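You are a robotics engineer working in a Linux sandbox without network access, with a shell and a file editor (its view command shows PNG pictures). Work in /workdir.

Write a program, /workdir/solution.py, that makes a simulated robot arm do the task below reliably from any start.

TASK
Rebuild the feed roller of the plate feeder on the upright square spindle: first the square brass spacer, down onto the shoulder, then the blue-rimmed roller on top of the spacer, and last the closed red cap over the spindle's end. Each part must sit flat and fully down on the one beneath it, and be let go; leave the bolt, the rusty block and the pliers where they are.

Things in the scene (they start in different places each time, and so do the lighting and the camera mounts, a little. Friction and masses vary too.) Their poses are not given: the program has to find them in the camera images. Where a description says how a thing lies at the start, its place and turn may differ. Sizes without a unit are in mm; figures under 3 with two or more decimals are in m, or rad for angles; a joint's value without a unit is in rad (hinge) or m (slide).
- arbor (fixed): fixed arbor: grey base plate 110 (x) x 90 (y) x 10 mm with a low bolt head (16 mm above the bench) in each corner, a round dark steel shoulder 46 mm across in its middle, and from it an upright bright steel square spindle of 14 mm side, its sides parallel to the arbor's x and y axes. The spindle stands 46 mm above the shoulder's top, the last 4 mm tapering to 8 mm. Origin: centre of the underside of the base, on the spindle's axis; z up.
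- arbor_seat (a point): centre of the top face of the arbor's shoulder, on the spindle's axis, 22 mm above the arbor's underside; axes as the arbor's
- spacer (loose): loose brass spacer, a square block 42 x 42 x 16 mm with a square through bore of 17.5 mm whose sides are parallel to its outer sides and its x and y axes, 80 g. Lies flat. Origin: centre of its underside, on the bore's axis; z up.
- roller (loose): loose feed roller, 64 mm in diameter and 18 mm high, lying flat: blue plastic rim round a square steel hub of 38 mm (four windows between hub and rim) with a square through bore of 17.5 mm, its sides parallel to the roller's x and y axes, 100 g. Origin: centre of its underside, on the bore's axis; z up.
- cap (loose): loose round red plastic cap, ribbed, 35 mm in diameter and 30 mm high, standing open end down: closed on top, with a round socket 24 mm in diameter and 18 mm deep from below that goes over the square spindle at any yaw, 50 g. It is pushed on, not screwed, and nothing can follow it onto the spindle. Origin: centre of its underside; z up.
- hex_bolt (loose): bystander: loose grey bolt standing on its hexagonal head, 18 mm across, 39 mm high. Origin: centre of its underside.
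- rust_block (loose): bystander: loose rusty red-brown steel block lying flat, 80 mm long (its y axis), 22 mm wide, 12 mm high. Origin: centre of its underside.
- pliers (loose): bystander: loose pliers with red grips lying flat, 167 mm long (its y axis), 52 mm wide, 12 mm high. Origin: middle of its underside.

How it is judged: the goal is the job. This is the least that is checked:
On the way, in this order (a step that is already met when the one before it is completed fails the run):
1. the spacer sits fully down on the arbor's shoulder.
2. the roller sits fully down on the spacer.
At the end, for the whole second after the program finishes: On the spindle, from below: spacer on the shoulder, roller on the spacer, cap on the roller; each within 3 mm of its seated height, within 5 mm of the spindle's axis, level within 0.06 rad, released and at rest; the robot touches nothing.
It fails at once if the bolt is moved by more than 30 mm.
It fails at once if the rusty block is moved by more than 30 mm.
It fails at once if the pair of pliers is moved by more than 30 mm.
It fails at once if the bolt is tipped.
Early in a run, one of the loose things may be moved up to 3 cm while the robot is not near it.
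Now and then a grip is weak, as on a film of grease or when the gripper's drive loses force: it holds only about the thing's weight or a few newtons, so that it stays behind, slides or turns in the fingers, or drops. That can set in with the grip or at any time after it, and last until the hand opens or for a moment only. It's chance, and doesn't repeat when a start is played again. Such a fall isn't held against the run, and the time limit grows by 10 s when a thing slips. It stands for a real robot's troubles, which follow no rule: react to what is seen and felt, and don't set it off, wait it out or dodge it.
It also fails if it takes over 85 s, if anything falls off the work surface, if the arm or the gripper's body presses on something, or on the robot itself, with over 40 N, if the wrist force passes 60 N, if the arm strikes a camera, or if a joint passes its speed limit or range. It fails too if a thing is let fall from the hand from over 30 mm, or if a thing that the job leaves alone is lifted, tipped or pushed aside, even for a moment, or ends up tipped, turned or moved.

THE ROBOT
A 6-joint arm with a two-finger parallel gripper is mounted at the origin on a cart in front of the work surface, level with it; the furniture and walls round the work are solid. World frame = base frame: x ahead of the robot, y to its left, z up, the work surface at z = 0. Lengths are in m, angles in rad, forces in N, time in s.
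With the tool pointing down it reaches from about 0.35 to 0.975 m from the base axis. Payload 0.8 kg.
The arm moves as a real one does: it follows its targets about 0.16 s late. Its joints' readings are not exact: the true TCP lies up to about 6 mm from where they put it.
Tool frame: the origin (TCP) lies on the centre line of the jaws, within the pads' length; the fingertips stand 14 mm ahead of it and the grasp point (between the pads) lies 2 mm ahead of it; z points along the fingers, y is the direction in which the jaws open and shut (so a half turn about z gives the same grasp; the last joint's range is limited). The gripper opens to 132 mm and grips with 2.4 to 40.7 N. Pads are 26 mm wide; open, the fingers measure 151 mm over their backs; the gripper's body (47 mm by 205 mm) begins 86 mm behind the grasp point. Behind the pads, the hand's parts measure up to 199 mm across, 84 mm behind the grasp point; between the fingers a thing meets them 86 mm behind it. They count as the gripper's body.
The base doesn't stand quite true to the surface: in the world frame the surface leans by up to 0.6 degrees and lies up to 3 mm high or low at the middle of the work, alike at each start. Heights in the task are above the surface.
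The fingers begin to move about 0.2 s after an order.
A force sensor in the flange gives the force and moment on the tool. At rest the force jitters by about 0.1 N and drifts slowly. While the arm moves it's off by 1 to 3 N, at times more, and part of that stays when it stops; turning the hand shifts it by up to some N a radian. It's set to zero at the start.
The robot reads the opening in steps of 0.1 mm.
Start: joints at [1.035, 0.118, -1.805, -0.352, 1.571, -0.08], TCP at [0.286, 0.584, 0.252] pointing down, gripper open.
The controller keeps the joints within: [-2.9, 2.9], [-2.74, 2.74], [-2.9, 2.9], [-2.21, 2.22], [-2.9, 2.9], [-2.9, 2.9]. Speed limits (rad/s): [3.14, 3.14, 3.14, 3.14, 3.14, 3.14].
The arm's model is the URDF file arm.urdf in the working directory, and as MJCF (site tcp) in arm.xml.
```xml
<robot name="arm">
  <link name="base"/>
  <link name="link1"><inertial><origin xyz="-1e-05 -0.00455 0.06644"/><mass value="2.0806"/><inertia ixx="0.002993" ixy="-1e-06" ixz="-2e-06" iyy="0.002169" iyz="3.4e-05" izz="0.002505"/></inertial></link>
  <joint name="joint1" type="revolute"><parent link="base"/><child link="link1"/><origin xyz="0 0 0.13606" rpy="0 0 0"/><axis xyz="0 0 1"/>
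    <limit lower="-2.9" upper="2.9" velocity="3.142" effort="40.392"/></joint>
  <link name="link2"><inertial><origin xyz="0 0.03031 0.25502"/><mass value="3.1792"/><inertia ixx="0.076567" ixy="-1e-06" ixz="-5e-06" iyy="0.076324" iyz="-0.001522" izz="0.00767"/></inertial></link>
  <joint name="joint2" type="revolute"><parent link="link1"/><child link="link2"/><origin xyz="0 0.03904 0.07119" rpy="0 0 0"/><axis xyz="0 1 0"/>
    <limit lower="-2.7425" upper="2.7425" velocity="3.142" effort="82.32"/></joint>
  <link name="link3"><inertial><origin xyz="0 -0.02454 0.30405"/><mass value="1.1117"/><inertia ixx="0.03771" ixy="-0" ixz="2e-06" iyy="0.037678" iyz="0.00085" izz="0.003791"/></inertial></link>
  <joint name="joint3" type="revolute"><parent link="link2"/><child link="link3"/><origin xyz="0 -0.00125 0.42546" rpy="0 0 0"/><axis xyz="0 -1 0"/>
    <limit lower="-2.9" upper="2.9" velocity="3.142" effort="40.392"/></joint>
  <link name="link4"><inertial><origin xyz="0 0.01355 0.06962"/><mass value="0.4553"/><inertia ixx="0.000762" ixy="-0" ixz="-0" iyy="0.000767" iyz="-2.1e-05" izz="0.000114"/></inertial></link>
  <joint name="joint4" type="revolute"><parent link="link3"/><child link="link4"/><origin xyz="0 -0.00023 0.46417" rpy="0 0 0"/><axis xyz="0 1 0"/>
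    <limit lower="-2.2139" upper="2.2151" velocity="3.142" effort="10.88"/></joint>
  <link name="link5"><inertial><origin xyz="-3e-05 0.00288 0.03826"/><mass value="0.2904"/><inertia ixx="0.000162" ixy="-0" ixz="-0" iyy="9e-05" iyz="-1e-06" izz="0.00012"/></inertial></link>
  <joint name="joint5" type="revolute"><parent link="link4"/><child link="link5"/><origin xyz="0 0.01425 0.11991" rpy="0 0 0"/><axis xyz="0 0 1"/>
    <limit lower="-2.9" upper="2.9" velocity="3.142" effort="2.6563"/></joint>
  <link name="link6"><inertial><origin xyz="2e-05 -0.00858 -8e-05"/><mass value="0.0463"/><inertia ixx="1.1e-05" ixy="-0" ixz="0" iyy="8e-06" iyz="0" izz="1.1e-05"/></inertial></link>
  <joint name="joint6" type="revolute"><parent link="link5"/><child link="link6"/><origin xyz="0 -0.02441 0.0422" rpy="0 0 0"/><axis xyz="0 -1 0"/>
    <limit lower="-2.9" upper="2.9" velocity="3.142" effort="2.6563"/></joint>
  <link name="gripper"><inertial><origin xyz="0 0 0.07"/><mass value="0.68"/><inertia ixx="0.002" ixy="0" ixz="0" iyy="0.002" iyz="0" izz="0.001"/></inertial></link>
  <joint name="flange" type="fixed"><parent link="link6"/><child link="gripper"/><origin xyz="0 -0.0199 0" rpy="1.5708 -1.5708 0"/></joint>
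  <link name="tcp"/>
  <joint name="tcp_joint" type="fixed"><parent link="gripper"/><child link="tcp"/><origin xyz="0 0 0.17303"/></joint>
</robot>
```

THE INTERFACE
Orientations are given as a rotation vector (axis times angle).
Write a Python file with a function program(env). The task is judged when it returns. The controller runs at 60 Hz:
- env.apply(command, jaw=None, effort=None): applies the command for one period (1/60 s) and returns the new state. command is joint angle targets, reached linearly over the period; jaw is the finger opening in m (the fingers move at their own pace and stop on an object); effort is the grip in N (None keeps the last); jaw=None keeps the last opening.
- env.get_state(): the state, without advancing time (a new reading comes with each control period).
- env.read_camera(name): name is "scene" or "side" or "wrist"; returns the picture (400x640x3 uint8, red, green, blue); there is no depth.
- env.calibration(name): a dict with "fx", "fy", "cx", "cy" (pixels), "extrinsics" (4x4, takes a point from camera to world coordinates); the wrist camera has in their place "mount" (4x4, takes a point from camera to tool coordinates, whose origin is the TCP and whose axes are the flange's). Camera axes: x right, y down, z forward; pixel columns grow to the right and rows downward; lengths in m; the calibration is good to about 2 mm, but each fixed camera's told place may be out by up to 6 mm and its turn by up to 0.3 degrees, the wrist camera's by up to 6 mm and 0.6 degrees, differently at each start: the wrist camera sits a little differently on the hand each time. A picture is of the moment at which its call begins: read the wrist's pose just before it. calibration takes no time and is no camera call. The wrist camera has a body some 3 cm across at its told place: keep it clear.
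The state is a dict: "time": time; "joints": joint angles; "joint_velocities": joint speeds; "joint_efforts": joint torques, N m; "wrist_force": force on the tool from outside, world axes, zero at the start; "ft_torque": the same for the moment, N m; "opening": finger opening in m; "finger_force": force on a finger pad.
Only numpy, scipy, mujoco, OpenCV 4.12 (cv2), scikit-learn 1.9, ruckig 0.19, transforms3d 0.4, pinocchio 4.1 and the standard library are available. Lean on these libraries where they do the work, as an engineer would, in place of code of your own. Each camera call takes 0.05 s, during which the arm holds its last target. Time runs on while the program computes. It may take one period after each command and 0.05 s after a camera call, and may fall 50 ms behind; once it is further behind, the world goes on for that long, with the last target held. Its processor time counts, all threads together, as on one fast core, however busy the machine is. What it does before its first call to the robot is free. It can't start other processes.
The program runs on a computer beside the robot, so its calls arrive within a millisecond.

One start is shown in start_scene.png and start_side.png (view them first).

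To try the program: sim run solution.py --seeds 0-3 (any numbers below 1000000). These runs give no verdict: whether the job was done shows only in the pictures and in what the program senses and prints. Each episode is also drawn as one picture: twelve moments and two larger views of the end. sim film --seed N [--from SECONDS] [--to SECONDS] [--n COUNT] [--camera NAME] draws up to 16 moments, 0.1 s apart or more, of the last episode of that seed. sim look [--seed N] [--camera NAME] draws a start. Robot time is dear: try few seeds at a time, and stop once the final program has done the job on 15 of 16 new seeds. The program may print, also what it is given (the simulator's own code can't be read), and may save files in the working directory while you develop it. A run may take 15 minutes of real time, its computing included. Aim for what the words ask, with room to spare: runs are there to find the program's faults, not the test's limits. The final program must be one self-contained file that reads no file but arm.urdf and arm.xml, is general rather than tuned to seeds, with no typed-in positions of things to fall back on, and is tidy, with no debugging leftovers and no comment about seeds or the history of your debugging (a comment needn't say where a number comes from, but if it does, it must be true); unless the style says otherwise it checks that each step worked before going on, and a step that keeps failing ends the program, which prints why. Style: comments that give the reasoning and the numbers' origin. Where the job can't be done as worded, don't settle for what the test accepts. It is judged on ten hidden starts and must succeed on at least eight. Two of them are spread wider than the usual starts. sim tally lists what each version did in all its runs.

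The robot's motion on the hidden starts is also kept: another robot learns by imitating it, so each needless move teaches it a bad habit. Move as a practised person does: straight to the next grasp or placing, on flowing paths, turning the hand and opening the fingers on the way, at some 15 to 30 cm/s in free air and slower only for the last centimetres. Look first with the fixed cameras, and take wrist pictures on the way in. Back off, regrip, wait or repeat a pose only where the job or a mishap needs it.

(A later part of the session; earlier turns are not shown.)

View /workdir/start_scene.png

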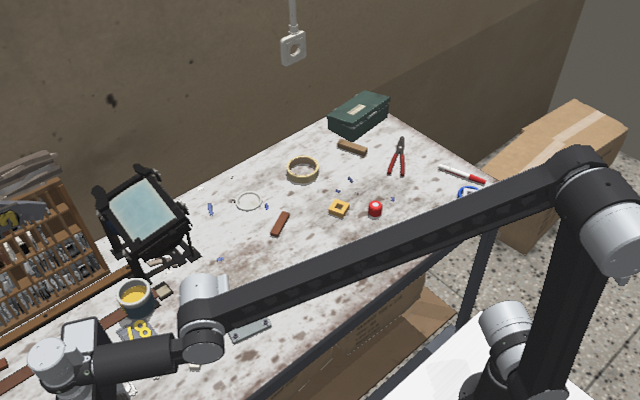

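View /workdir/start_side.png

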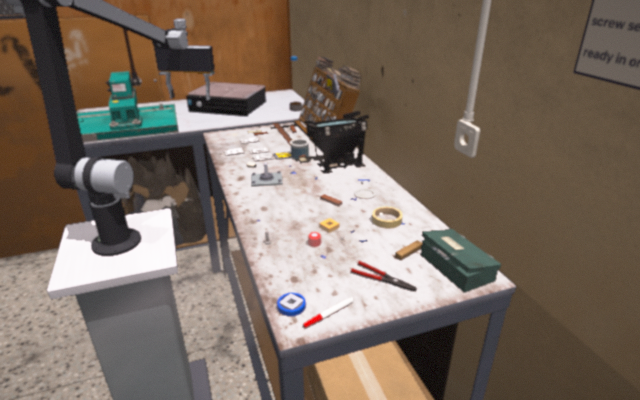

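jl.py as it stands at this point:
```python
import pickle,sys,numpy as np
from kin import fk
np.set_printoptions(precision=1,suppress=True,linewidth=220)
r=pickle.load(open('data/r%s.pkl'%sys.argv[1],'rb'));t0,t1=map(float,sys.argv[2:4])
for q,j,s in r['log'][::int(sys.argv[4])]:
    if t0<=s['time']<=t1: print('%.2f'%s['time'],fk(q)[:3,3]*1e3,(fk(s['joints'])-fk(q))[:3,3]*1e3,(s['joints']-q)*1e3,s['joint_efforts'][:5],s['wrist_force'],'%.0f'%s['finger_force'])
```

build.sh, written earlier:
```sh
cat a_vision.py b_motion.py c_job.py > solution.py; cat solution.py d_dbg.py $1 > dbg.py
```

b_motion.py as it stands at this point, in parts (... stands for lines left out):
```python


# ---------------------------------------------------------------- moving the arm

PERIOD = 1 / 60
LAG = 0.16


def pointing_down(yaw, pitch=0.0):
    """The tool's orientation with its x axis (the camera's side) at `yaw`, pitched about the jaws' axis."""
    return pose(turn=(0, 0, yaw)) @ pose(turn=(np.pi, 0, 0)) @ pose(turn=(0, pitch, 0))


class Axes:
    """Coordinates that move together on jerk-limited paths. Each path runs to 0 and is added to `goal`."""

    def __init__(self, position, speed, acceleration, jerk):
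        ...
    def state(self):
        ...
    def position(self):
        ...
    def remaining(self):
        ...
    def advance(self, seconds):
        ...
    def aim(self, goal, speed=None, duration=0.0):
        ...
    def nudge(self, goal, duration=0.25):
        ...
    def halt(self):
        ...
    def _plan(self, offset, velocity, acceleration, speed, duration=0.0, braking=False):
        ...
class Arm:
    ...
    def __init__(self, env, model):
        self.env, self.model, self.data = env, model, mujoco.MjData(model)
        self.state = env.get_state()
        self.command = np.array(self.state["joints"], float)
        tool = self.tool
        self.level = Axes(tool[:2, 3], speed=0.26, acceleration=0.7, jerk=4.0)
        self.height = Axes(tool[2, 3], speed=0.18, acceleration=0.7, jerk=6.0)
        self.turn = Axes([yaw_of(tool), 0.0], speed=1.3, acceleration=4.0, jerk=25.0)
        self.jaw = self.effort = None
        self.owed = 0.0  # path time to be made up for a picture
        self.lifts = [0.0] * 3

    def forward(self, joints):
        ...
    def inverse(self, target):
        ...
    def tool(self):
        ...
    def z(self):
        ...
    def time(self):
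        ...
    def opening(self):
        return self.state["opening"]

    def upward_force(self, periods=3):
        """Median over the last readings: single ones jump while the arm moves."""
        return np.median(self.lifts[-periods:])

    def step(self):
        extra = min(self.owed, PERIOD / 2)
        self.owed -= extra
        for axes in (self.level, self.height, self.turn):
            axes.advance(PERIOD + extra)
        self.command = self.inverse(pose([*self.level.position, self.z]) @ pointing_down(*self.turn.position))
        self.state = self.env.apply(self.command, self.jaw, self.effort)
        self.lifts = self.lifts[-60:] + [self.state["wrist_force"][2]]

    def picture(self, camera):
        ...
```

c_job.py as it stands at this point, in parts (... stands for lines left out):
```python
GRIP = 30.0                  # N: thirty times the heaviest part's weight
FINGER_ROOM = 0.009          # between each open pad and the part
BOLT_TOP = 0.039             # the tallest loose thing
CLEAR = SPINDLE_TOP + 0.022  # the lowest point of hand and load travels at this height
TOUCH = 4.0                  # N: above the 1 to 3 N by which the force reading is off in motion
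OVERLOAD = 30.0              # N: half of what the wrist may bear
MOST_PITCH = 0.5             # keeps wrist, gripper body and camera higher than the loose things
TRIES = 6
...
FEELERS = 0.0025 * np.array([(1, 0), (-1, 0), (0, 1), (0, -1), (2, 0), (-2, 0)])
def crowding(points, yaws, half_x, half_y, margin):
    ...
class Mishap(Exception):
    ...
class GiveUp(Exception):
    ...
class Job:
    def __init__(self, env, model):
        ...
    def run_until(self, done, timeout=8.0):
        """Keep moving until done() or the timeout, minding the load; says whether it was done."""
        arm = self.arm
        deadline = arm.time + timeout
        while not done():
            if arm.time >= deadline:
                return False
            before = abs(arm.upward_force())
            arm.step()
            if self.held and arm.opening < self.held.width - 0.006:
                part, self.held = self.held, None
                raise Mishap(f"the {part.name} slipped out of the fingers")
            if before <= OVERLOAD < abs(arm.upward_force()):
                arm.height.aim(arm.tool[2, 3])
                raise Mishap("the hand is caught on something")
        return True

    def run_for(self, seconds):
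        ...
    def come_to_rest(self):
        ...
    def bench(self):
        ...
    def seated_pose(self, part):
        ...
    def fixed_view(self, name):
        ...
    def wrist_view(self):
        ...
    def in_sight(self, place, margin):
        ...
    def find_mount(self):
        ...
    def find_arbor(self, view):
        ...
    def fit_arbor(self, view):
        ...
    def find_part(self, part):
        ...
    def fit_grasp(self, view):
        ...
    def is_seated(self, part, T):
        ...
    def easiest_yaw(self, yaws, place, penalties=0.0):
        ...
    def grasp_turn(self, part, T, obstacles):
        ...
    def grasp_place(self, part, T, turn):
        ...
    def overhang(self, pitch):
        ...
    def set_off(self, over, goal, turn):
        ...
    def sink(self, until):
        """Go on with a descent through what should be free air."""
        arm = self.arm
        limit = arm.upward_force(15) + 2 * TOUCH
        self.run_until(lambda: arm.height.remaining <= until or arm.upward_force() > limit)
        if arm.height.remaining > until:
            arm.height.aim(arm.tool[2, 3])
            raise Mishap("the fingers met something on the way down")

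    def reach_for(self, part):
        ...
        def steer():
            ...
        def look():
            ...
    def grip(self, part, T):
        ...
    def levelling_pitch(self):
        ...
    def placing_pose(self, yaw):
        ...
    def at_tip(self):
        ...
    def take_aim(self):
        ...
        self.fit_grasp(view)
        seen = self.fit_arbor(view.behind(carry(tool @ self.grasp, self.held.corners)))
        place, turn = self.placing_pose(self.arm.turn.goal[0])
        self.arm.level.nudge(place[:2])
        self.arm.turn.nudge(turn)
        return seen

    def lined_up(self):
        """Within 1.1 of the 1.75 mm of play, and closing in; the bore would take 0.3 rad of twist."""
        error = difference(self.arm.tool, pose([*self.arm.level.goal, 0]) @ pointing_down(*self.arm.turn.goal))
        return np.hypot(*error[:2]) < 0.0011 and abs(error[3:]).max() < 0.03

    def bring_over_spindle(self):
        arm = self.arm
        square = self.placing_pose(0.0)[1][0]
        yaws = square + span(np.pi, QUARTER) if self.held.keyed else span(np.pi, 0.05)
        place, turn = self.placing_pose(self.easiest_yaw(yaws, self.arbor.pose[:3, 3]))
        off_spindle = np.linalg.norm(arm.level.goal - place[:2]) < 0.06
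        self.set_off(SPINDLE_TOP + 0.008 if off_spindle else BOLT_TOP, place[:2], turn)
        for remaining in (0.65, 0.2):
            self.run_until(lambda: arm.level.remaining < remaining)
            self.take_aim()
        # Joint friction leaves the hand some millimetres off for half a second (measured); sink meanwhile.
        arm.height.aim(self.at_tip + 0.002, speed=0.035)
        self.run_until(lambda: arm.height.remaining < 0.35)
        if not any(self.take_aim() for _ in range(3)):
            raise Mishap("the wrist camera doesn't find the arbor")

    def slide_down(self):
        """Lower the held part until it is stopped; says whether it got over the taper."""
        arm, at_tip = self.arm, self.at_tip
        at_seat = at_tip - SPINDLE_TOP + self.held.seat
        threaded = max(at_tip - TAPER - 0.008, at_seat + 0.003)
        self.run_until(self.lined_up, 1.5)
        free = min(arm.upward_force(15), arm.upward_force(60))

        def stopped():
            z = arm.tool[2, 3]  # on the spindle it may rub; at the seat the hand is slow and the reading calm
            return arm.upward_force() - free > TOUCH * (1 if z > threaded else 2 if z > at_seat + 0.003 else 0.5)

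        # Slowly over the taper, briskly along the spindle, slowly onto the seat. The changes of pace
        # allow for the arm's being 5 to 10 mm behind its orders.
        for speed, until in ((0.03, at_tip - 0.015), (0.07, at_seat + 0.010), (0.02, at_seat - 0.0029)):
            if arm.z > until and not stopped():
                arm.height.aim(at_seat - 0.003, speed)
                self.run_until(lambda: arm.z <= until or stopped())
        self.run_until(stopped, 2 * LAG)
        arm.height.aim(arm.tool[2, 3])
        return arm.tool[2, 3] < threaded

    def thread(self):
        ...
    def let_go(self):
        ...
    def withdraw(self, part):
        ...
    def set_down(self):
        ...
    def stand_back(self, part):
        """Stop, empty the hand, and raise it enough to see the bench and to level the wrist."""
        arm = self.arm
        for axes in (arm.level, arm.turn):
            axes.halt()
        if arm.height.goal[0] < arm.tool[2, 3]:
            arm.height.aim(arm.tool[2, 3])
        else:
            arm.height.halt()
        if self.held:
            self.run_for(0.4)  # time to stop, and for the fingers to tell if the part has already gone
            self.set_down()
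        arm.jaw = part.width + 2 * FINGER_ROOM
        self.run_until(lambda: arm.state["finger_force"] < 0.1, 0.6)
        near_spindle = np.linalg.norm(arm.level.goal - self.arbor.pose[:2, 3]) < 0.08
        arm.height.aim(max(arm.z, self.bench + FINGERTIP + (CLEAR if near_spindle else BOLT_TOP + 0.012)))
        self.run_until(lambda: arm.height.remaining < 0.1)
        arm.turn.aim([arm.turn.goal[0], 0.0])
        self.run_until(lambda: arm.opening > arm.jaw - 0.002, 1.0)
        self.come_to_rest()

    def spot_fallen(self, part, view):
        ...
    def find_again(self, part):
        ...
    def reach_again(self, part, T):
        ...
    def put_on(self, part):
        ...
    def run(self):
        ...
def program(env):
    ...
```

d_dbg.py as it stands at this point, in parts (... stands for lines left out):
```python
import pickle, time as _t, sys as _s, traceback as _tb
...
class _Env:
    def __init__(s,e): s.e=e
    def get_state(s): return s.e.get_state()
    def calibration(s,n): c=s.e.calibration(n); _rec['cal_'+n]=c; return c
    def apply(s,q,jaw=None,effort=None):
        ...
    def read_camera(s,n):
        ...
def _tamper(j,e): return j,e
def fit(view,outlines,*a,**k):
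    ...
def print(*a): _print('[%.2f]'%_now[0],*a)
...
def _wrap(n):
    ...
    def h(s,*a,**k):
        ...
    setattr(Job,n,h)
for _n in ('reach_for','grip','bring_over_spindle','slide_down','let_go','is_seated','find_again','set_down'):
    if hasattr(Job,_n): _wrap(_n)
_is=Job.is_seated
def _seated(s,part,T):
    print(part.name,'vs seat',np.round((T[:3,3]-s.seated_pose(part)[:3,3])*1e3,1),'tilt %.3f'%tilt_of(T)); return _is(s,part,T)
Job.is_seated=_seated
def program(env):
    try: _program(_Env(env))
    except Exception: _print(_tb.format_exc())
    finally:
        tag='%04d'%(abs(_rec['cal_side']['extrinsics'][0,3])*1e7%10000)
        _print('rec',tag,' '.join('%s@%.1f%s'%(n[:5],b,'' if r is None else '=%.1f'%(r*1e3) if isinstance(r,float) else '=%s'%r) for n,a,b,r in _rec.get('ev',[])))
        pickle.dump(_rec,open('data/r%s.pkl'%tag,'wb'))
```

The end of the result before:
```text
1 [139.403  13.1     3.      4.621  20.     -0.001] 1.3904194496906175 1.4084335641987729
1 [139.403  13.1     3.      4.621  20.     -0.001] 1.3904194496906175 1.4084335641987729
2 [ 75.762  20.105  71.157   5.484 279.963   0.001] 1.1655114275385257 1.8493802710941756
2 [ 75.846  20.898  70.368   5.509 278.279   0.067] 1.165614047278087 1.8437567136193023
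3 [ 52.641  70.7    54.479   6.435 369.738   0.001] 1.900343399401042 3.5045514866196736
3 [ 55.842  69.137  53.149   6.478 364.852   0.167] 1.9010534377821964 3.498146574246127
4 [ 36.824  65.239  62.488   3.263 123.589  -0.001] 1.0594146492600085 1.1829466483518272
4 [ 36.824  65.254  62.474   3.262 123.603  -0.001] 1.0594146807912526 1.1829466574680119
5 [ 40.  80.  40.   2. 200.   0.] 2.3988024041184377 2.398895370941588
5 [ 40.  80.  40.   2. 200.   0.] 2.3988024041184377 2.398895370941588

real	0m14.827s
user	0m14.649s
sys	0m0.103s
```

```bash
cd /workdir; export OMP_NUM_THREADS=1; cat > t14.py <<'E'
exec(open('t12.py').read().split('hp=')[0])
import cv2
K,U,Y,V,E,G=R[0];n=1100;im=np.full((1600,2000,3),255,'u1')
for j in range(4):
    r=lp(lp(np.interp(K-.05*60,K,U[:,j]),.06),.06);y0=200+400*j
    for d in(-100,0,100):cv2.line(im,(0,y0+d),(2000,y0+d),(210,210,210))
    for s,c in(((r-Y[:,j])*1e4,(0,0,255)),(np.gradient(r)*60*300,(255,0,0)),(E[:,j]/[1.5,5,3.4,.73][j]*50,(0,160,0))):
        cv2.polylines(im,[np.c_[np.arange(n)*2000/n,y0-s[:n]].astype('i4')],False,c)
for t in range(18):cv2.putText(im,str(t),(int((t*60-K[0])*2000/n),1590),0,.5,0)
cv2.imwrite('m2.png',im)
E
python t14.py
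```

View /workdir/m2.png

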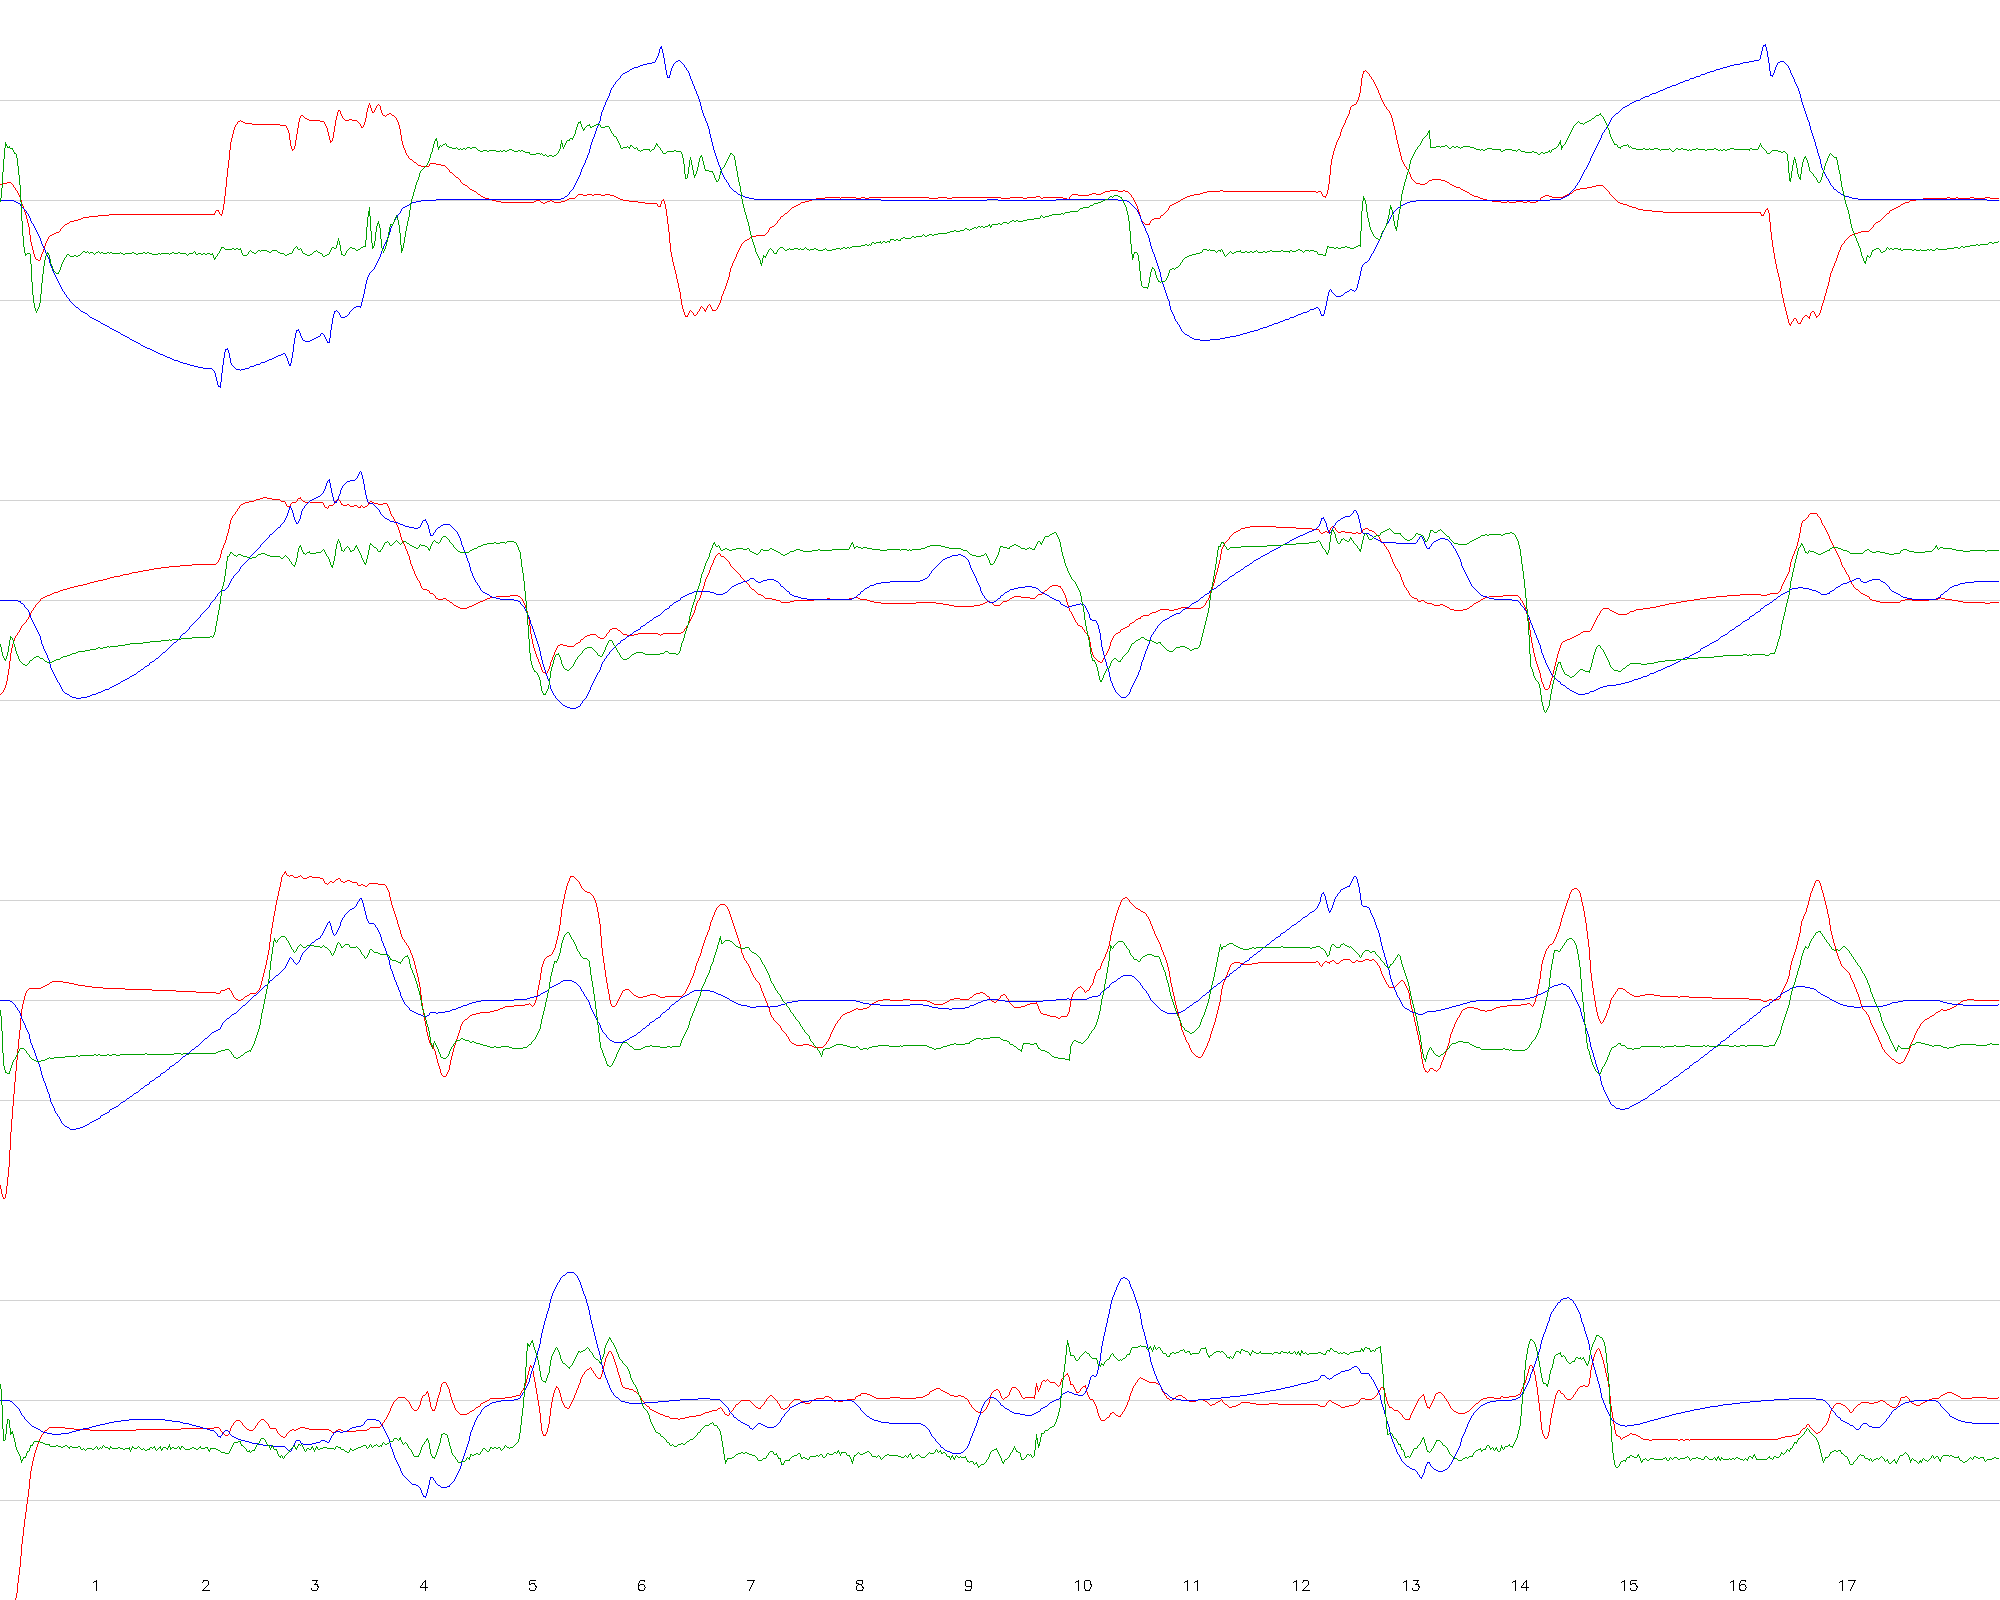

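```bash
cd /workdir; cat > t15.py <<'E'
import numpy as np
np.set_printoptions(precision=1,suppress=True,linewidth=220)
def run(gam,tgt,e0,hover=True,Kp=440,Ki=2300,Fc=3.5):
    dt=1/60;q=-e0;I=Fc-Kp*e0*.8;tau=Fc;buf=[0]*3;r=r2=0;g=g2=0;gb=[0]*3;out=[];ref=0;go=None
    for k in range(120):
        if ref>-.0105 or go: ref-=.017*dt
        off=-gam*max(0,tau+tgt)/Kp if q>ref and not go else 0
        buf.append(ref+off);r+=(buf.pop(0)-r)*.21;r2+=(r-r2)*.31;gb.append(ref);g+=(gb.pop(0)-g)*.21;g2+=(g-g2)*.31
        I+=Ki*(r2-q)*dt;n=Kp*(r2-q)+I;tau=np.clip(n,-Fc,Fc);q+=(n-tau)/Kp*.5
        if not go and k>24 and tau<-Fc+.7 and abs(q-g2)<.002: go=k*dt
        out.append((q-g2)*1e3)
    return go,np.array(out[::6])
for e0 in(.004,.008,.012):
  for gam,tgt in((0,0),(.3,2.8),(.5,2.8),(.7,2.8),(.5,3.5),(1,2.8)):
    go,o=run(gam,tgt,e0);print(e0,gam,tgt,go and round(go,2),o)
E
python t15.py
```

```text
0.004 0 0 0.88 [-3.4 -1.6 -0.5  1.1  2.7  4.4  6.1  6.   3.2  1.6  0.9  0.5  0.2  0.  -0.1 -0.2 -0.2 -0.3 -0.3 -0.3]
0.004 0.3 2.8 0.73 [-3.4 -1.6 -0.5  1.1  2.7  4.4  4.2  2.5  1.3  0.7  0.3  0.1 -0.1 -0.2 -0.2 -0.3 -0.3 -0.3 -0.3 -0.3]
0.004 0.5 2.8 0.68 [-3.4 -1.6 -0.5  1.1  2.7  4.1  3.   1.8  0.9  0.5  0.2 -0.  -0.1 -0.2 -0.2 -0.3 -0.3 -0.3 -0.3 -0.3]
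0.004 0.7 2.8 0.65 [-3.4 -1.6 -0.5  1.1  2.7  3.4  2.4  1.4  0.7  0.3  0.  -0.1 -0.2 -0.2 -0.3 -0.3 -0.3 -0.3 -0.3 -0.3]
0.004 0.5 3.5 0.65 [-3.4 -1.6 -0.5  1.1  2.7  3.3  2.4  1.5  0.8  0.4  0.1 -0.1 -0.2 -0.2 -0.3 -0.3 -0.3 -0.3 -0.3 -0.3]
0.004 1 2.8 0.6 [-3.4 -1.6 -0.5  1.1  2.   2.6  1.9  1.1  0.5  0.2 -0.  -0.2 -0.2 -0.2 -0.3 -0.3 -0.3 -0.3 -0.3 -0.3]
0.008 0 0 0.95 [-6.9 -3.3 -1.7 -0.2  1.5  3.2  4.9  6.5  4.9  2.6  1.4  0.8  0.4  0.1 -0.  -0.1 -0.2 -0.2 -0.3 -0.3]
0.008 0.3 2.8 0.8 [-6.9 -3.3 -1.7 -0.2  1.5  3.2  4.9  3.5  1.9  1.1  0.6  0.3  0.  -0.1 -0.2 -0.2 -0.3 -0.3 -0.3 -0.3]
0.008 0.5 2.8 0.75 [-6.9 -3.3 -1.7 -0.2  1.5  3.2  3.8  2.5  1.3  0.8  0.4  0.1 -0.1 -0.2 -0.2 -0.2 -0.3 -0.3 -0.3 -0.3]
0.008 0.7 2.8 0.7 [-6.9 -3.3 -1.7 -0.2  1.5  3.2  3.1  2.   1.   0.6  0.2  0.  -0.1 -0.2 -0.2 -0.3 -0.3 -0.3 -0.3 -0.3]
0.008 0.5 3.5 0.72 [-6.9 -3.3 -1.7 -0.2  1.5  3.2  2.9  2.1  1.2  0.7  0.3  0.1 -0.1 -0.2 -0.2 -0.3 -0.3 -0.3 -0.3 -0.3]
0.008 1 2.8 0.42 [-6.9 -3.3 -1.7 -0.2  1.1  2.3  2.4  1.6  0.8  0.4  0.1 -0.1 -0.2 -0.2 -0.3 -0.3 -0.3 -0.3 -0.3 -0.3]
0.012 0 0 1.02 [-10.3  -5.   -2.7  -1.1   0.5   2.2   3.9   5.6   6.2   3.7   2.    1.1   0.7   0.3   0.1  -0.1  -0.2  -0.2  -0.3  -0.3]
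0.012 0.3 2.8 0.85 [-10.3  -5.   -2.7  -1.1   0.5   2.2   3.9   4.3   2.6   1.5   0.9   0.5   0.2  -0.   -0.1  -0.2  -0.2  -0.3  -0.3  -0.3]
0.012 0.5 2.8 0.8 [-10.3  -5.   -2.7  -1.1   0.5   2.2   3.9   3.1   1.8   1.    0.6   0.3   0.   -0.1  -0.2  -0.2  -0.3  -0.3  -0.3  -0.3]
0.012 0.7 2.8 0.48 [-10.3  -5.   -2.7  -1.1   0.5   2.2   3.4   2.5   1.5   0.8   0.3   0.   -0.1  -0.2  -0.2  -0.3  -0.3  -0.3  -0.3  -0.3]
0.012 0.5 3.5 0.75 [-10.3  -5.   -2.7  -1.1   0.5   2.2   3.3   2.5   1.5   1.    0.5   0.2  -0.   -0.1  -0.2  -0.2  -0.3  -0.3  -0.3  -0.3]
0.012 1 2.8 0.42 [-10.3  -5.   -2.7  -1.1   0.5   1.6   2.5   2.    1.2   0.6   0.2  -0.   -0.1  -0.2  -0.2  -0.3  -0.3  -0.3  -0.3  -0.3]
```

```bash
cd /workdir; python - <<'E'
s=open('b_motion.py').read()
s=s.replace("LAG = 0.16\n","""LAG = 0.16
ELBOW = 2
ELBOW_FRICTION = 2.8   # N m: just under the 3.2 to 3.7 at which it slides (measured)
ELBOW_STIFFNESS = 440  # N m per rad of command (measured)
""")
s=s.replace('''        self.lifts = [0.0] * 3
''','''        self.lifts = [0.0] * 3  # the last second's upward forces
        self.easing = False  # whether to help the elbow over its friction
        self.push = 0.0
''')
s=s.replace('''    def step(self):''','''    def elbow_slack(self):
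        """The torque that the elbow has yet to shed before it will bend, as it must for the hand to sink.

        After reaching outwards it sticks for up to a second while the other joints go on, which
        puts the hand 3 mm off its line (measured).
        """
        self.data.qpos[:] = self.state["joints"]
        mujoco.mj_forward(self.model, self.data)
        return max(0.0, self.state["joint_efforts"][ELBOW] - self.data.qfrc_bias[ELBOW] + ELBOW_FRICTION)

    def hold_height(self):
        """Stay at the present height. The order is taken back at once, as it runs ahead of the arm."""
        self.height.goal, self.height.paths = self.tool[2:3, 3], []

    def step(self):''')
s=s.replace('''        self.state = self.env.apply(self.command, self.jaw, self.effort)''','''        stuck = self.easing and self.state["joints"][ELBOW] > self.command[ELBOW] - 0.002
        self.push += 0.5 * ((0.8 * self.elbow_slack() / ELBOW_STIFFNESS if stuck else 0.0) - self.push)
        self.state = self.env.apply(self.command - self.push * np.eye(6)[ELBOW], self.jaw, self.effort)''')
open('b_motion.py','w').write(s)
s=open('c_job.py').read()
s=s.replace("arm.height.aim(arm.tool[2, 3])","arm.hold_height()")
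a=s.index('    def lined_up');b=s.index('    def bring_over')
s=s[:a]+'''    def lined_up(self):
        """Within 1.3 of the 1.75 mm of play, with no sticking to come. The bore would take 0.3 rad of twist."""
        arm = self.arm
        error = difference(arm.tool, pose([*arm.level.goal, 0]) @ pointing_down(*arm.turn.goal))
        return np.hypot(*error[:2]) < 0.0013 and abs(error[3:]).max() < 0.03 and arm.elbow_slack() < 0.7

'''+s[b:]
s=s.replace('''        arm.height.aim(self.at_tip + 0.002, speed=0.035)
''','''        arm.height.aim(self.at_tip + 0.002, speed=0.035)
        arm.easing = True
''')
s=s.replace('''        self.run_until(self.lined_up, 1.5)
''','''        arm.easing = True
        self.run_until(self.lined_up, 1.5)
        arm.easing = False
''')
s=s.replace('''        for axes in (arm.level, arm.turn):
            axes.halt()
''','''        arm.easing = False
        arm.level.halt()
        arm.turn.halt()
''')
open('c_job.py','w').write(s)
s=open('d_dbg.py').read()
s=s.replace("def program(env):","""_sd=Job.slide_down
def _slide(s):
    n=len(_rec['log']);t=_now[0];tip=s.at_tip;g=s.arm.level.goal.copy();r=_sd(s);_rec.setdefault('slides',[]).append((n,len(_rec['log']),tip,g));return r
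Job.slide_down=_slide
def _report():
    a=_job[0].arm;o=[]
    for n,m,tip,g in _rec.get('slides',[]):
        P=np.array([a.forward(x[2]['joints'])[:3,3] for x in _rec['log'][n:m]]);k=(P[:,2]<tip-.002)&(P[:,2]>tip-.008)
        if k.any():o.append('%.1fmm/%.2fs'%(np.linalg.norm(P[k,:2]-g,axis=1).max()*1e3,k.argmax()/60))
    _print('entry',*o)
def program(env):""").replace("        pickle.dump","        _report();pickle.dump")
open('d_dbg.py','w').write(s)
E
sh build.sh; sim run dbg.py --seeds 22,65,20,54 | grep -v drawn
```

```text
seed 22: ran (26.85 s)
  peaks (forces smoothed over 0.04 s; joint_speed as a share of its limit): {'wrist_N': 5.37, 'joint_speed': 0.37}
  printed:
    [9.92] spacer vs seat [2.  0.7 1.2] tilt 0.017
    [16.30] roller vs seat [2.1 0.7 0.9] tilt 0.012
    [24.92] cap vs seat [1.7 0.5 0.1] tilt 0.003
    [25.55] Done: spacer, roller and cap are seated.
    rec 1315 reach@4.3 grip@4.7 bring@7.2 slide@9.5=True let_g@9.8 is_se@9.9=True reach@12.0 grip@12.3 bring@14.0 slide@15.8=True let_g@16.1 is_se@16.3=True reach@19.7 grip@20.0 bring@23.3 slide@24.5=True let_g@24.8 is_se@24.9=True
    entry 0.1mm/0.70s 1.0mm/0.67s 0.4mm/0.65s
seed 65: ran (29.85 s)
  peaks (forces smoothed over 0.04 s; joint_speed as a share of its limit): {'wrist_N': 8.72, 'joint_speed': 0.34}
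  printed:
    [10.67] spacer vs seat [2.3 1.7 1.6] tilt 0.029
    [20.03] roller vs seat [3.  1.  1.6] tilt 0.045
    [27.92] cap vs seat [2.4 1.3 0.9] tilt 0.004
    [28.55] Done: spacer, roller and cap are seated.
    rec 5463 reach@4.8 grip@5.1 bring@8.2 slide@10.2=True let_g@10.5 is_se@10.7=True reach@14.2 grip@14.6 bring@17.7 slide@19.6=True let_g@19.9 is_se@20.0=True reach@23.1 grip@23.4 bring@26.4 slide@27.5=True let_g@27.8 is_se@27.9=True
    entry 1.5mm/0.50s 0.2mm/0.65s 0.1mm/0.63s
seed 20: ran (26.6 s, 0.05 s of it while the program computed)
  peaks (forces smoothed over 0.04 s; joint_speed as a share of its limit): {'wrist_N': 4.32, 'joint_speed': 0.33}
  printed:
    [9.80] spacer vs seat [1.6 0.6 0.3] tilt 0.006
    [18.95] roller vs seat [2.1 0.6 1. ] tilt 0.012
    [24.62] cap vs seat [2.1 0.9 1.4] tilt 0.011
    [25.25] Done: spacer, roller and cap are seated.
    rec 2998 reach@4.5 grip@4.8 bring@7.0 slide@9.3=True let_g@9.7 is_se@9.8=True reach@13.3 grip@13.6 bring@16.9 slide@18.5=True let_g@18.8 is_se@18.9=True reach@21.0 grip@21.3 bring@23.1 slide@24.2=True let_g@24.5 is_se@24.6=True
    entry 0.1mm/0.78s 0.9mm/0.48s 0.3mm/0.63s
seed 54: ran (30.3 s)
  peaks (forces smoothed over 0.04 s; joint_speed as a share of its limit): {'wrist_N': 7.08, 'joint_speed': 0.33}
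  printed:
    [9.75] spacer vs seat [2.1 1.3 1.5] tilt 0.033
    [20.07] roller vs seat [2.  0.9 0.7] tilt 0.013
    [28.37] cap vs seat [1.5 0.8 0.9] tilt 0.005
    [29.00] Done: spacer, roller and cap are seated.
    rec 2488 reach@4.0 grip@4.4 bring@7.1 slide@9.3=True let_g@9.6 is_se@9.8=True reach@13.7 grip@14.1 bring@17.8 slide@19.6=True let_g@19.9 is_se@20.1=True reach@23.4 grip@23.7 bring@26.9 slide@27.9=True let_g@28.2 is_se@28.4=True
    entry 0.1mm/0.72s 0.2mm/0.60s 0.2mm/0.58s
4 run
```

```bash
cd /workdir; python jl.py 5463 8.0 9.2 4; python jl.py 1315 14.0 15.1 5; python show.py 5463 s; python show.py 5463 p 0 15
```

View /workdir/m2.png

View /workdir/m1.png

```text
8.05 [444.  284.5 103.5] [-6.6 -5.6 -2.7] [ -3.  -12.6 -16.9   4.3  -2.1 -10.4] [ 1.6 -5.6 13.1 -2.8 -0.1] [ 0.6 -0.4 -1.6] 30
8.12 [443.8 284.3 101.2] [-3.6 -2.4  1. ] [  1.1 -11.   -6.6   8.5  -5.   -5. ] [ 1.3 -5.2 12.6 -2.6  0. ] [ 0.2 -1.1 -1. ] 30
8.18 [441.  282.7  95.8] [-0.5  2.7  6.2] [  2.1 -11.4   4.5  12.8   7.   -2.2] [ 1.4 -5.4 12.8 -2.7  0. ] [ 0.1 -0.7 -0.8] 30
8.30 [440.4 282.4  91.8] [1.5 1.7 6.8] [  1.3 -10.    7.8  14.4   0.7  -0.6] [-0.2 -6.3  7.6 -2.9 -0.1] [-0.4 -0.5 -1.9] 30
8.37 [443.3 283.4  92.1] [0.1 0.  5.4] [  1.6 -10.9   4.4  15.6  -4.1   0.3] [-0.8 -5.7  7.1 -2.8 -0.1] [-0.3 -1.2 -1.6] 30
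8.43 [443.8 283.2  90.6] [1.1 0.3 5.9] [  2.2 -10.    5.7  13.6  -6.3   0.8] [-1.4 -5.6  7.1 -2.7  0.1] [-0.  -0.2 -1.1] 30
8.50 [443.8 283.1  88.7] [1.2 1.  5.9] [ 2.6 -9.3  6.5 13.6 -4.7  0.8] [-1.6 -6.   6.  -2.9  0.1] [-0.  -0.2 -1.5] 30
8.57 [443.8 283.1  86.7] [1.4 2.  6.5] [ 2.1 -9.5  7.2 12.8  0.5  0.9] [-1.5 -5.8  6.  -2.8  0.1] [ 0.1 -0.7 -1.8] 30
8.63 [443.8 283.1  84.7] [1.1 2.7 6.6] [ 1.7 -9.8  7.1 12.5  4.9  0.8] [-1.6 -5.7  5.9 -2.7  0. ] [ 0.4 -0.6 -1. ] 30
8.70 [443.8 283.1  82.7] [0.3 2.4 5.8] [ 1.4 -9.8  5.7 13.2  5.9  0.8] [-1.6 -6.   6.1 -2.8 -0.1] [ 0.1 -0.5 -1.7] 30
8.77 [443.8 283.1  80.7] [-0.   1.6  5.2] [ 1.  -9.8  4.5 13.3  4.3  0.8] [-1.5 -6.1  6.2 -2.9 -0.1] [-0.1 -0.8 -1.4] 30
8.83 [443.8 283.1  78.7] [0.1 1.2 5.1] [ 0.7 -9.9  4.  12.9  3.2  0.5] [-1.5 -6.   6.  -2.8 -0.1] [-0.4 -0.4 -1.1] 30
8.90 [443.8 283.1  76.7] [0.1 0.9 5. ] [  0.4 -10.1   3.7  12.8   2.4   0.4] [-1.5 -6.   5.9 -2.8 -0.1] [-0.3 -0.5 -1.3] 30
8.97 [443.8 283.1  74.7] [0.1 0.6 4.8] [  0.2 -10.1   3.3  12.9   1.8   0.3] [-1.5 -6.1  6.  -2.9 -0.1] [-0.  -1.3 -1.7] 30
9.03 [443.8 283.1  72.7] [0.  0.4 4.7] [  0.1 -10.2   3.   12.9   1.4   0.2] [-1.5 -6.1  5.9 -2.9 -0.1] [-0.  -0.6 -1.4] 30
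9.10 [443.8 283.1  70.4] [0.1 0.3 5. ] [ -0.  -10.9   3.   13.7   1.    0.2] [-1.5 -6.1  5.9 -2.8 -0.1] [-0.2 -0.4 -1. ] 30
9.17 [443.8 283.1  66.6] [0.1 0.2 6.7] [ -0.1 -15.    3.9  18.4   0.8   0.1] [-1.6 -6.   5.8 -2.8 -0.1] [ 0.1 -0.8 -1.5] 30
14.00 [589.  213.   97.5] [-4.5  3.4  4. ] [  7.6 -12.1  -2.4  14.3  -0.9  -1.8] [-1.4 -8.9 13.5 -2.8 -0.1] [-0.7  1.2 -1.2] 30
14.13 [585.2 212.1  89.7] [1.3 2.5 7.8] [ 4.8 -9.9  7.5 13.4 -4.2 -1.1] [-1.5 -9.2  9.6 -2.9  0.1] [-0.8  1.  -0.9] 30
14.22 [587.2 212.8  89.1] [0.6 1.6 6.4] [ 3.  -9.1  5.3 12.2 -2.4  0.3] [-1.5 -9.2  8.3 -2.8  0.1] [-0.9  1.2 -0.9] 30
14.30 [587.7 213.   89. ] [1.3 1.1 4.6] [ 1.6 -5.2  4.7  6.9 -1.3  0.6] [-1.5 -9.2  7.7 -2.8  0.1] [-0.5  1.2 -1.5] 30
14.38 [588.5 213.2  89.8] [0.6 0.4 1.8] [ 0.7 -1.8  2.6  3.9 -1.  -0.1] [-1.5 -9.6  7.2 -2.9  0.1] [-0.9  0.9 -1.8] 30
14.47 [588.9 213.3  89.3] [1.1 0.2 2.4] [ 0.1 -2.2  2.9  3.  -0.6 -0.3] [-1.5 -9.2  7.2 -2.8  0.1] [-0.2  1.2 -1.3] 30
14.55 [588.9 213.3  86.9] [1.4 0.1 4.4] [-0.2 -5.4  4.2  6.7 -0.5 -0.3] [-1.5 -9.   6.5 -2.8  0.1] [-0.6  0.9 -1.2] 30
14.63 [588.9 213.3  84.4] [1.7 0.2 5.6] [-0.4 -7.1  5.1  8.7 -0.2 -0.3] [-1.5 -9.1  6.1 -2.8  0. ] [-0.1  1.2 -1.5] 30
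14.72 [588.9 213.3  81.9] [1.3 0.1 5.6] [-0.4 -7.8  4.6  9.8 -0.2 -0.3] [-1.5 -9.1  6.2 -2.8  0.1] [-0.9  1.1 -1.4] 30
14.80 [588.9 213.3  79.4] [ 0.5 -0.1  4.9] [-0.4 -7.9  3.4 10.7 -0.2 -0.3] [-1.4 -9.4  6.4 -2.8  0.1] [-0.8  1.3 -0.9] 30
14.88 [588.9 213.3  76.9] [ 0.4 -0.2  4.7] [-0.4 -8.   2.9 10.5 -0.2 -0.3] [-1.4 -9.3  6.3 -2.8  0.1] [-0.9  0.9 -1.3] 30
14.97 [588.9 213.3  74.4] [ 0.4 -0.2  4.8] [-0.4 -8.1  2.8 10.4 -0.2 -0.3] [-1.3 -9.3  6.2 -2.8  0.1] [-0.6  1.2 -0.9] 30
15.05 [588.9 213.3  71.8] [ 0.2 -0.2  4.6] [-0.4 -8.2  2.5 10.6  0.1 -0.3] [-1.2 -9.4  6.2 -2.8  0.1] [-0.6  1.9 -1.3] 30
gaps []
```

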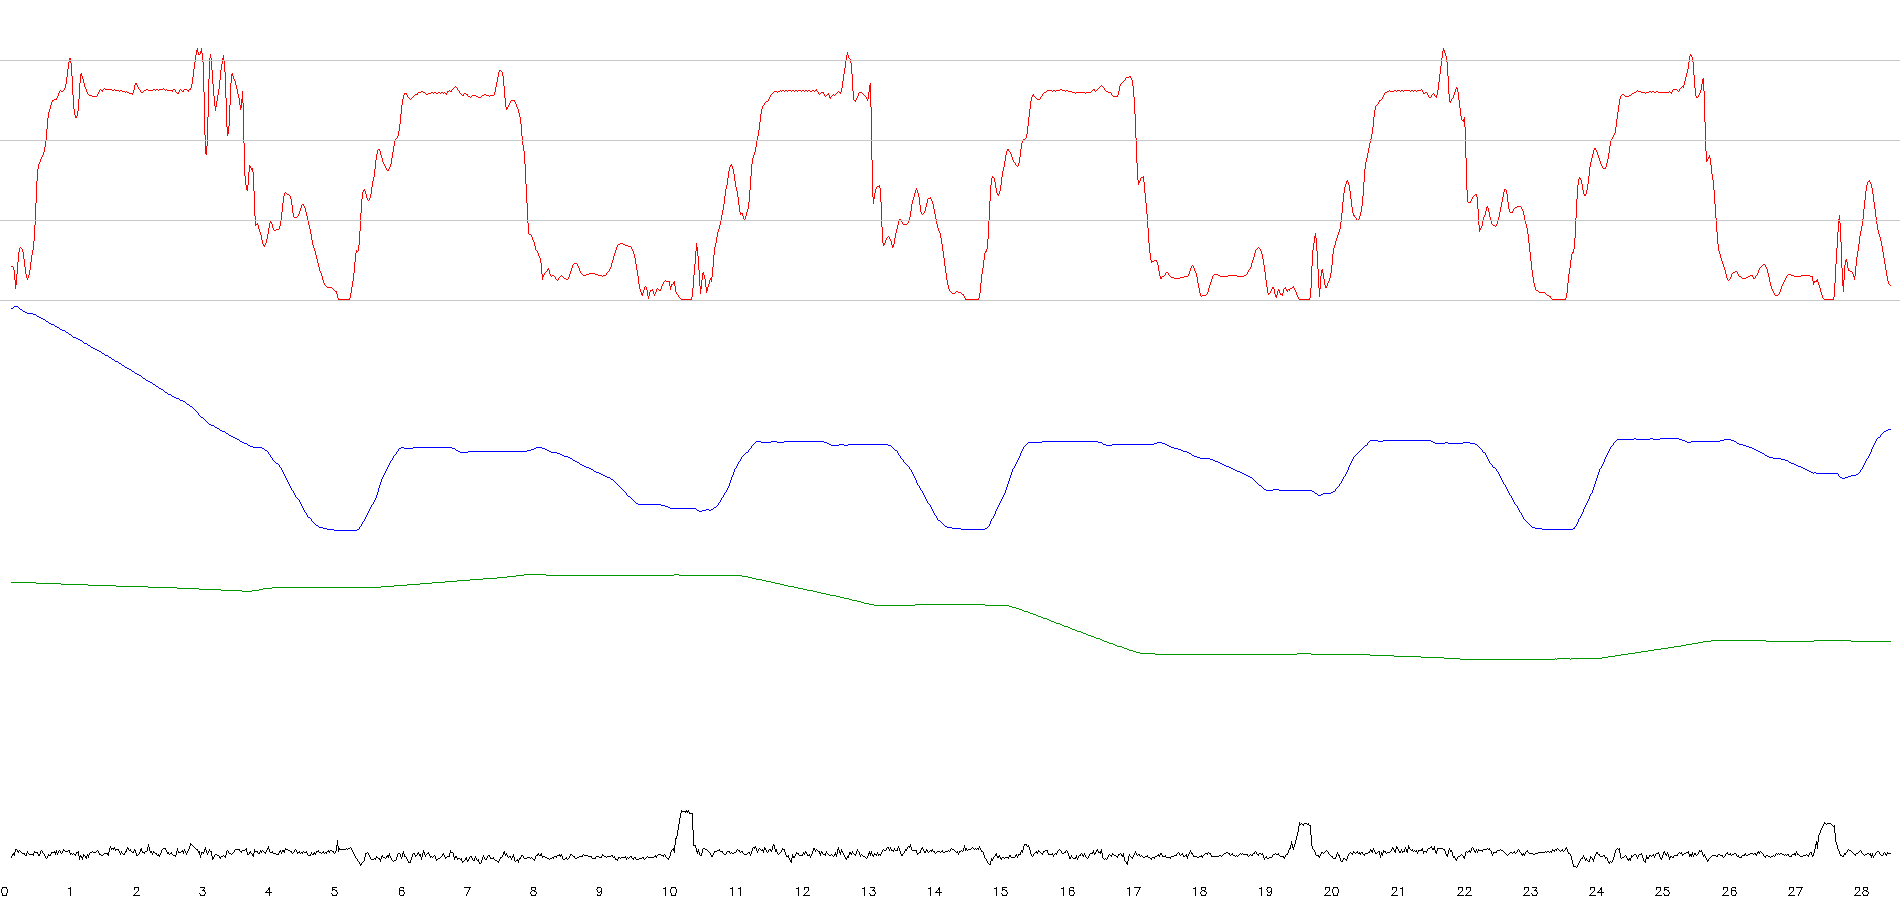

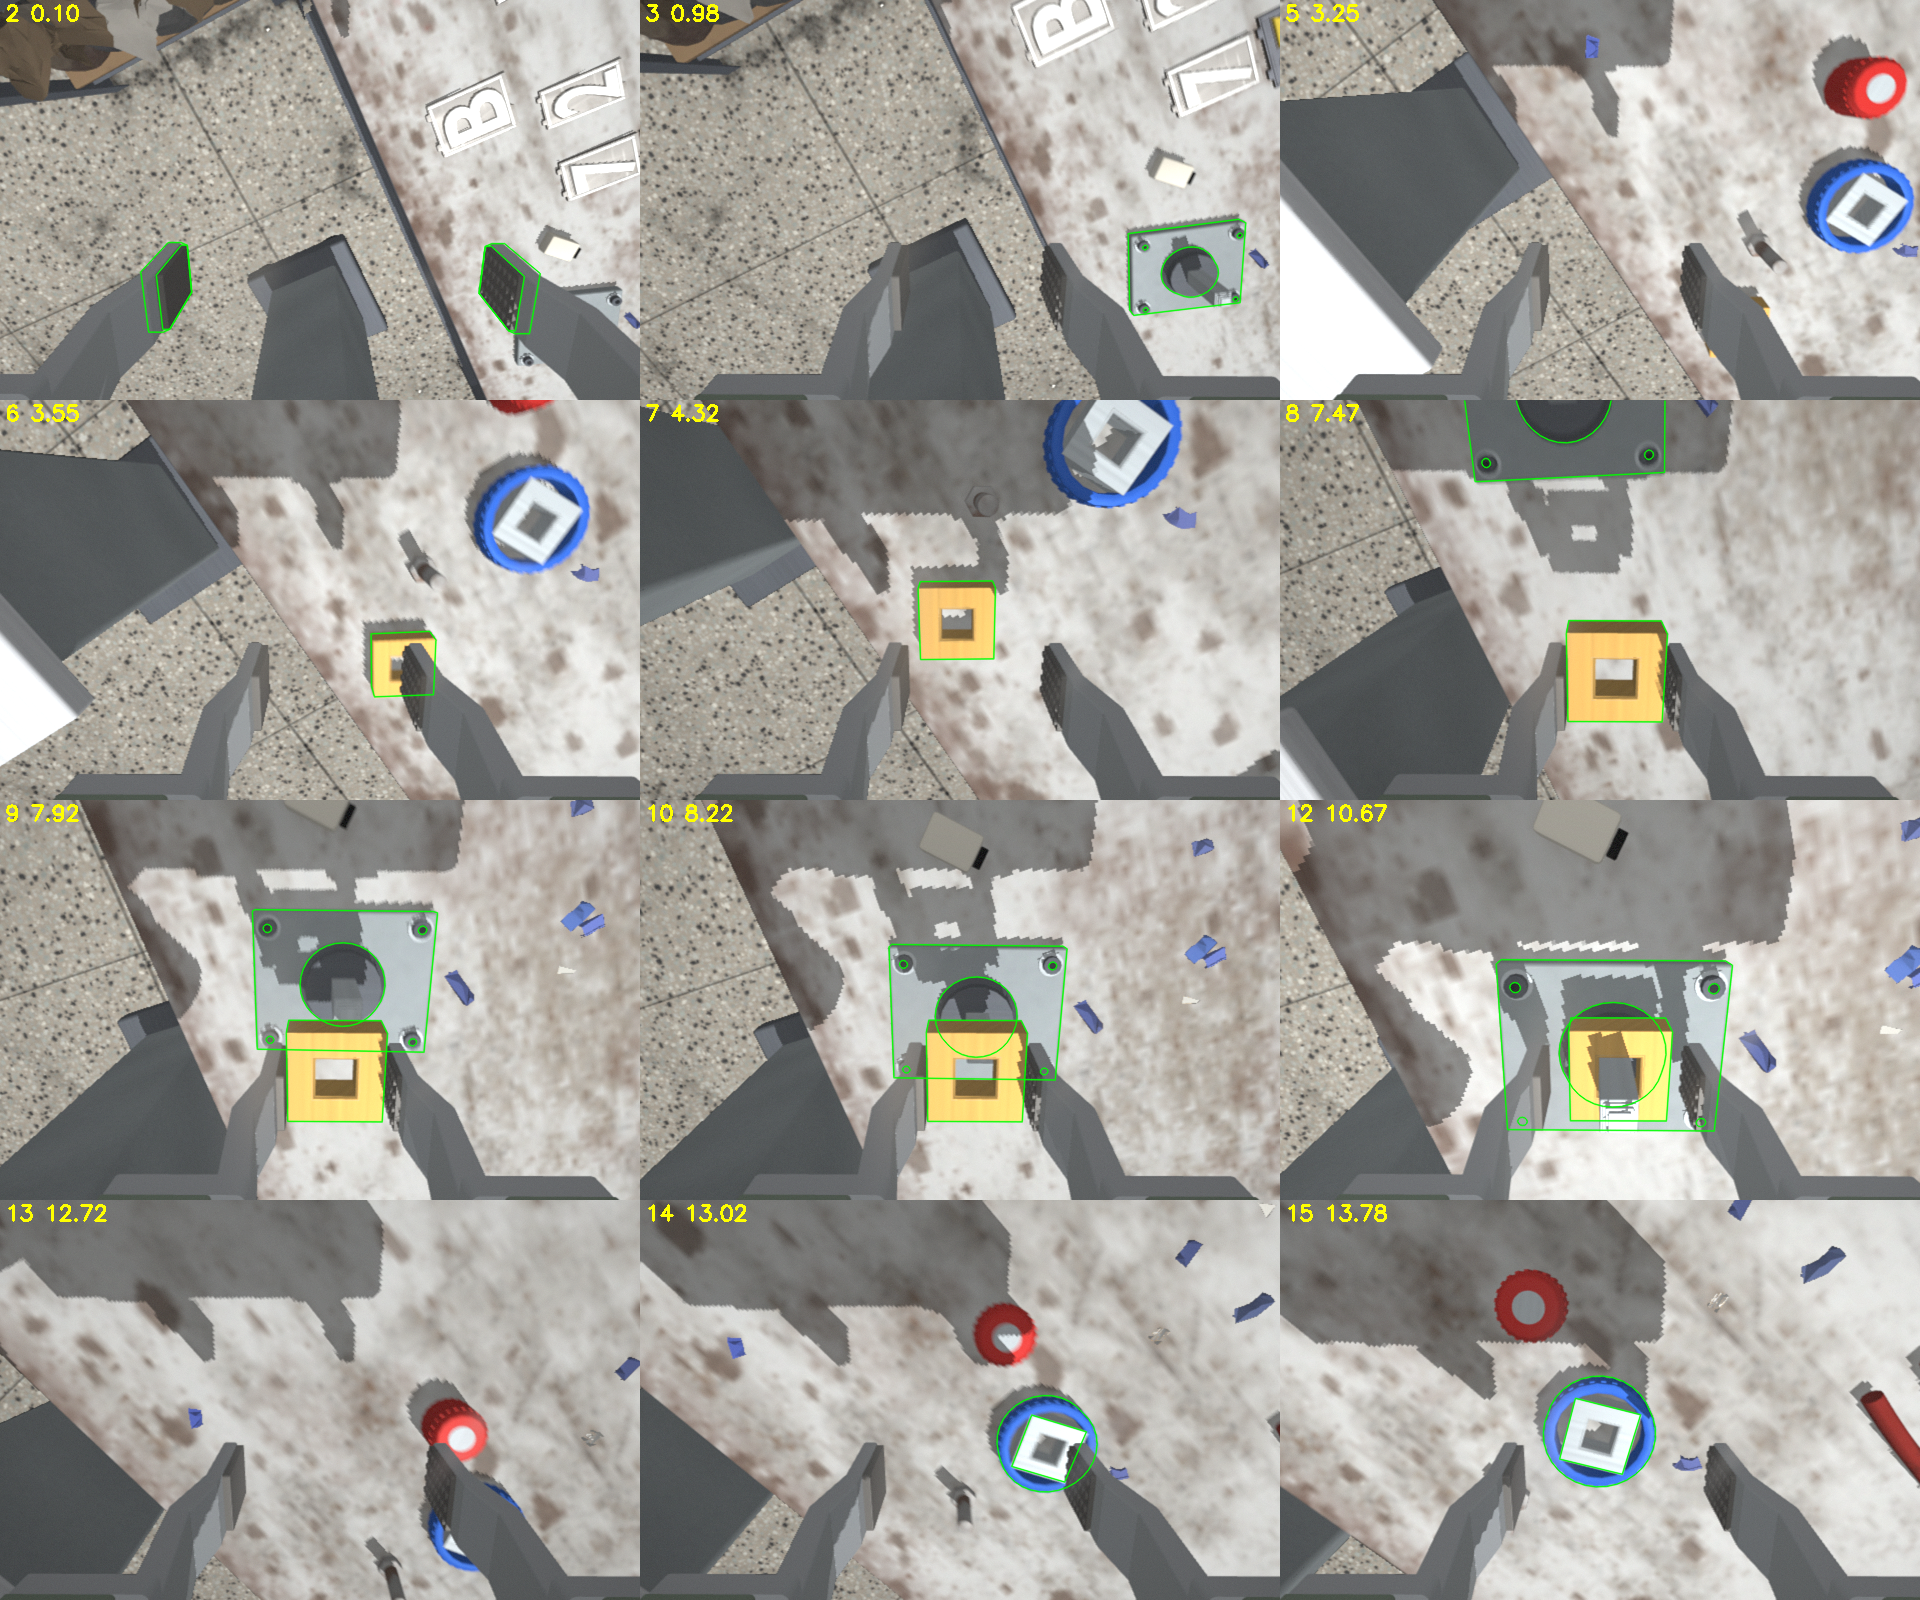

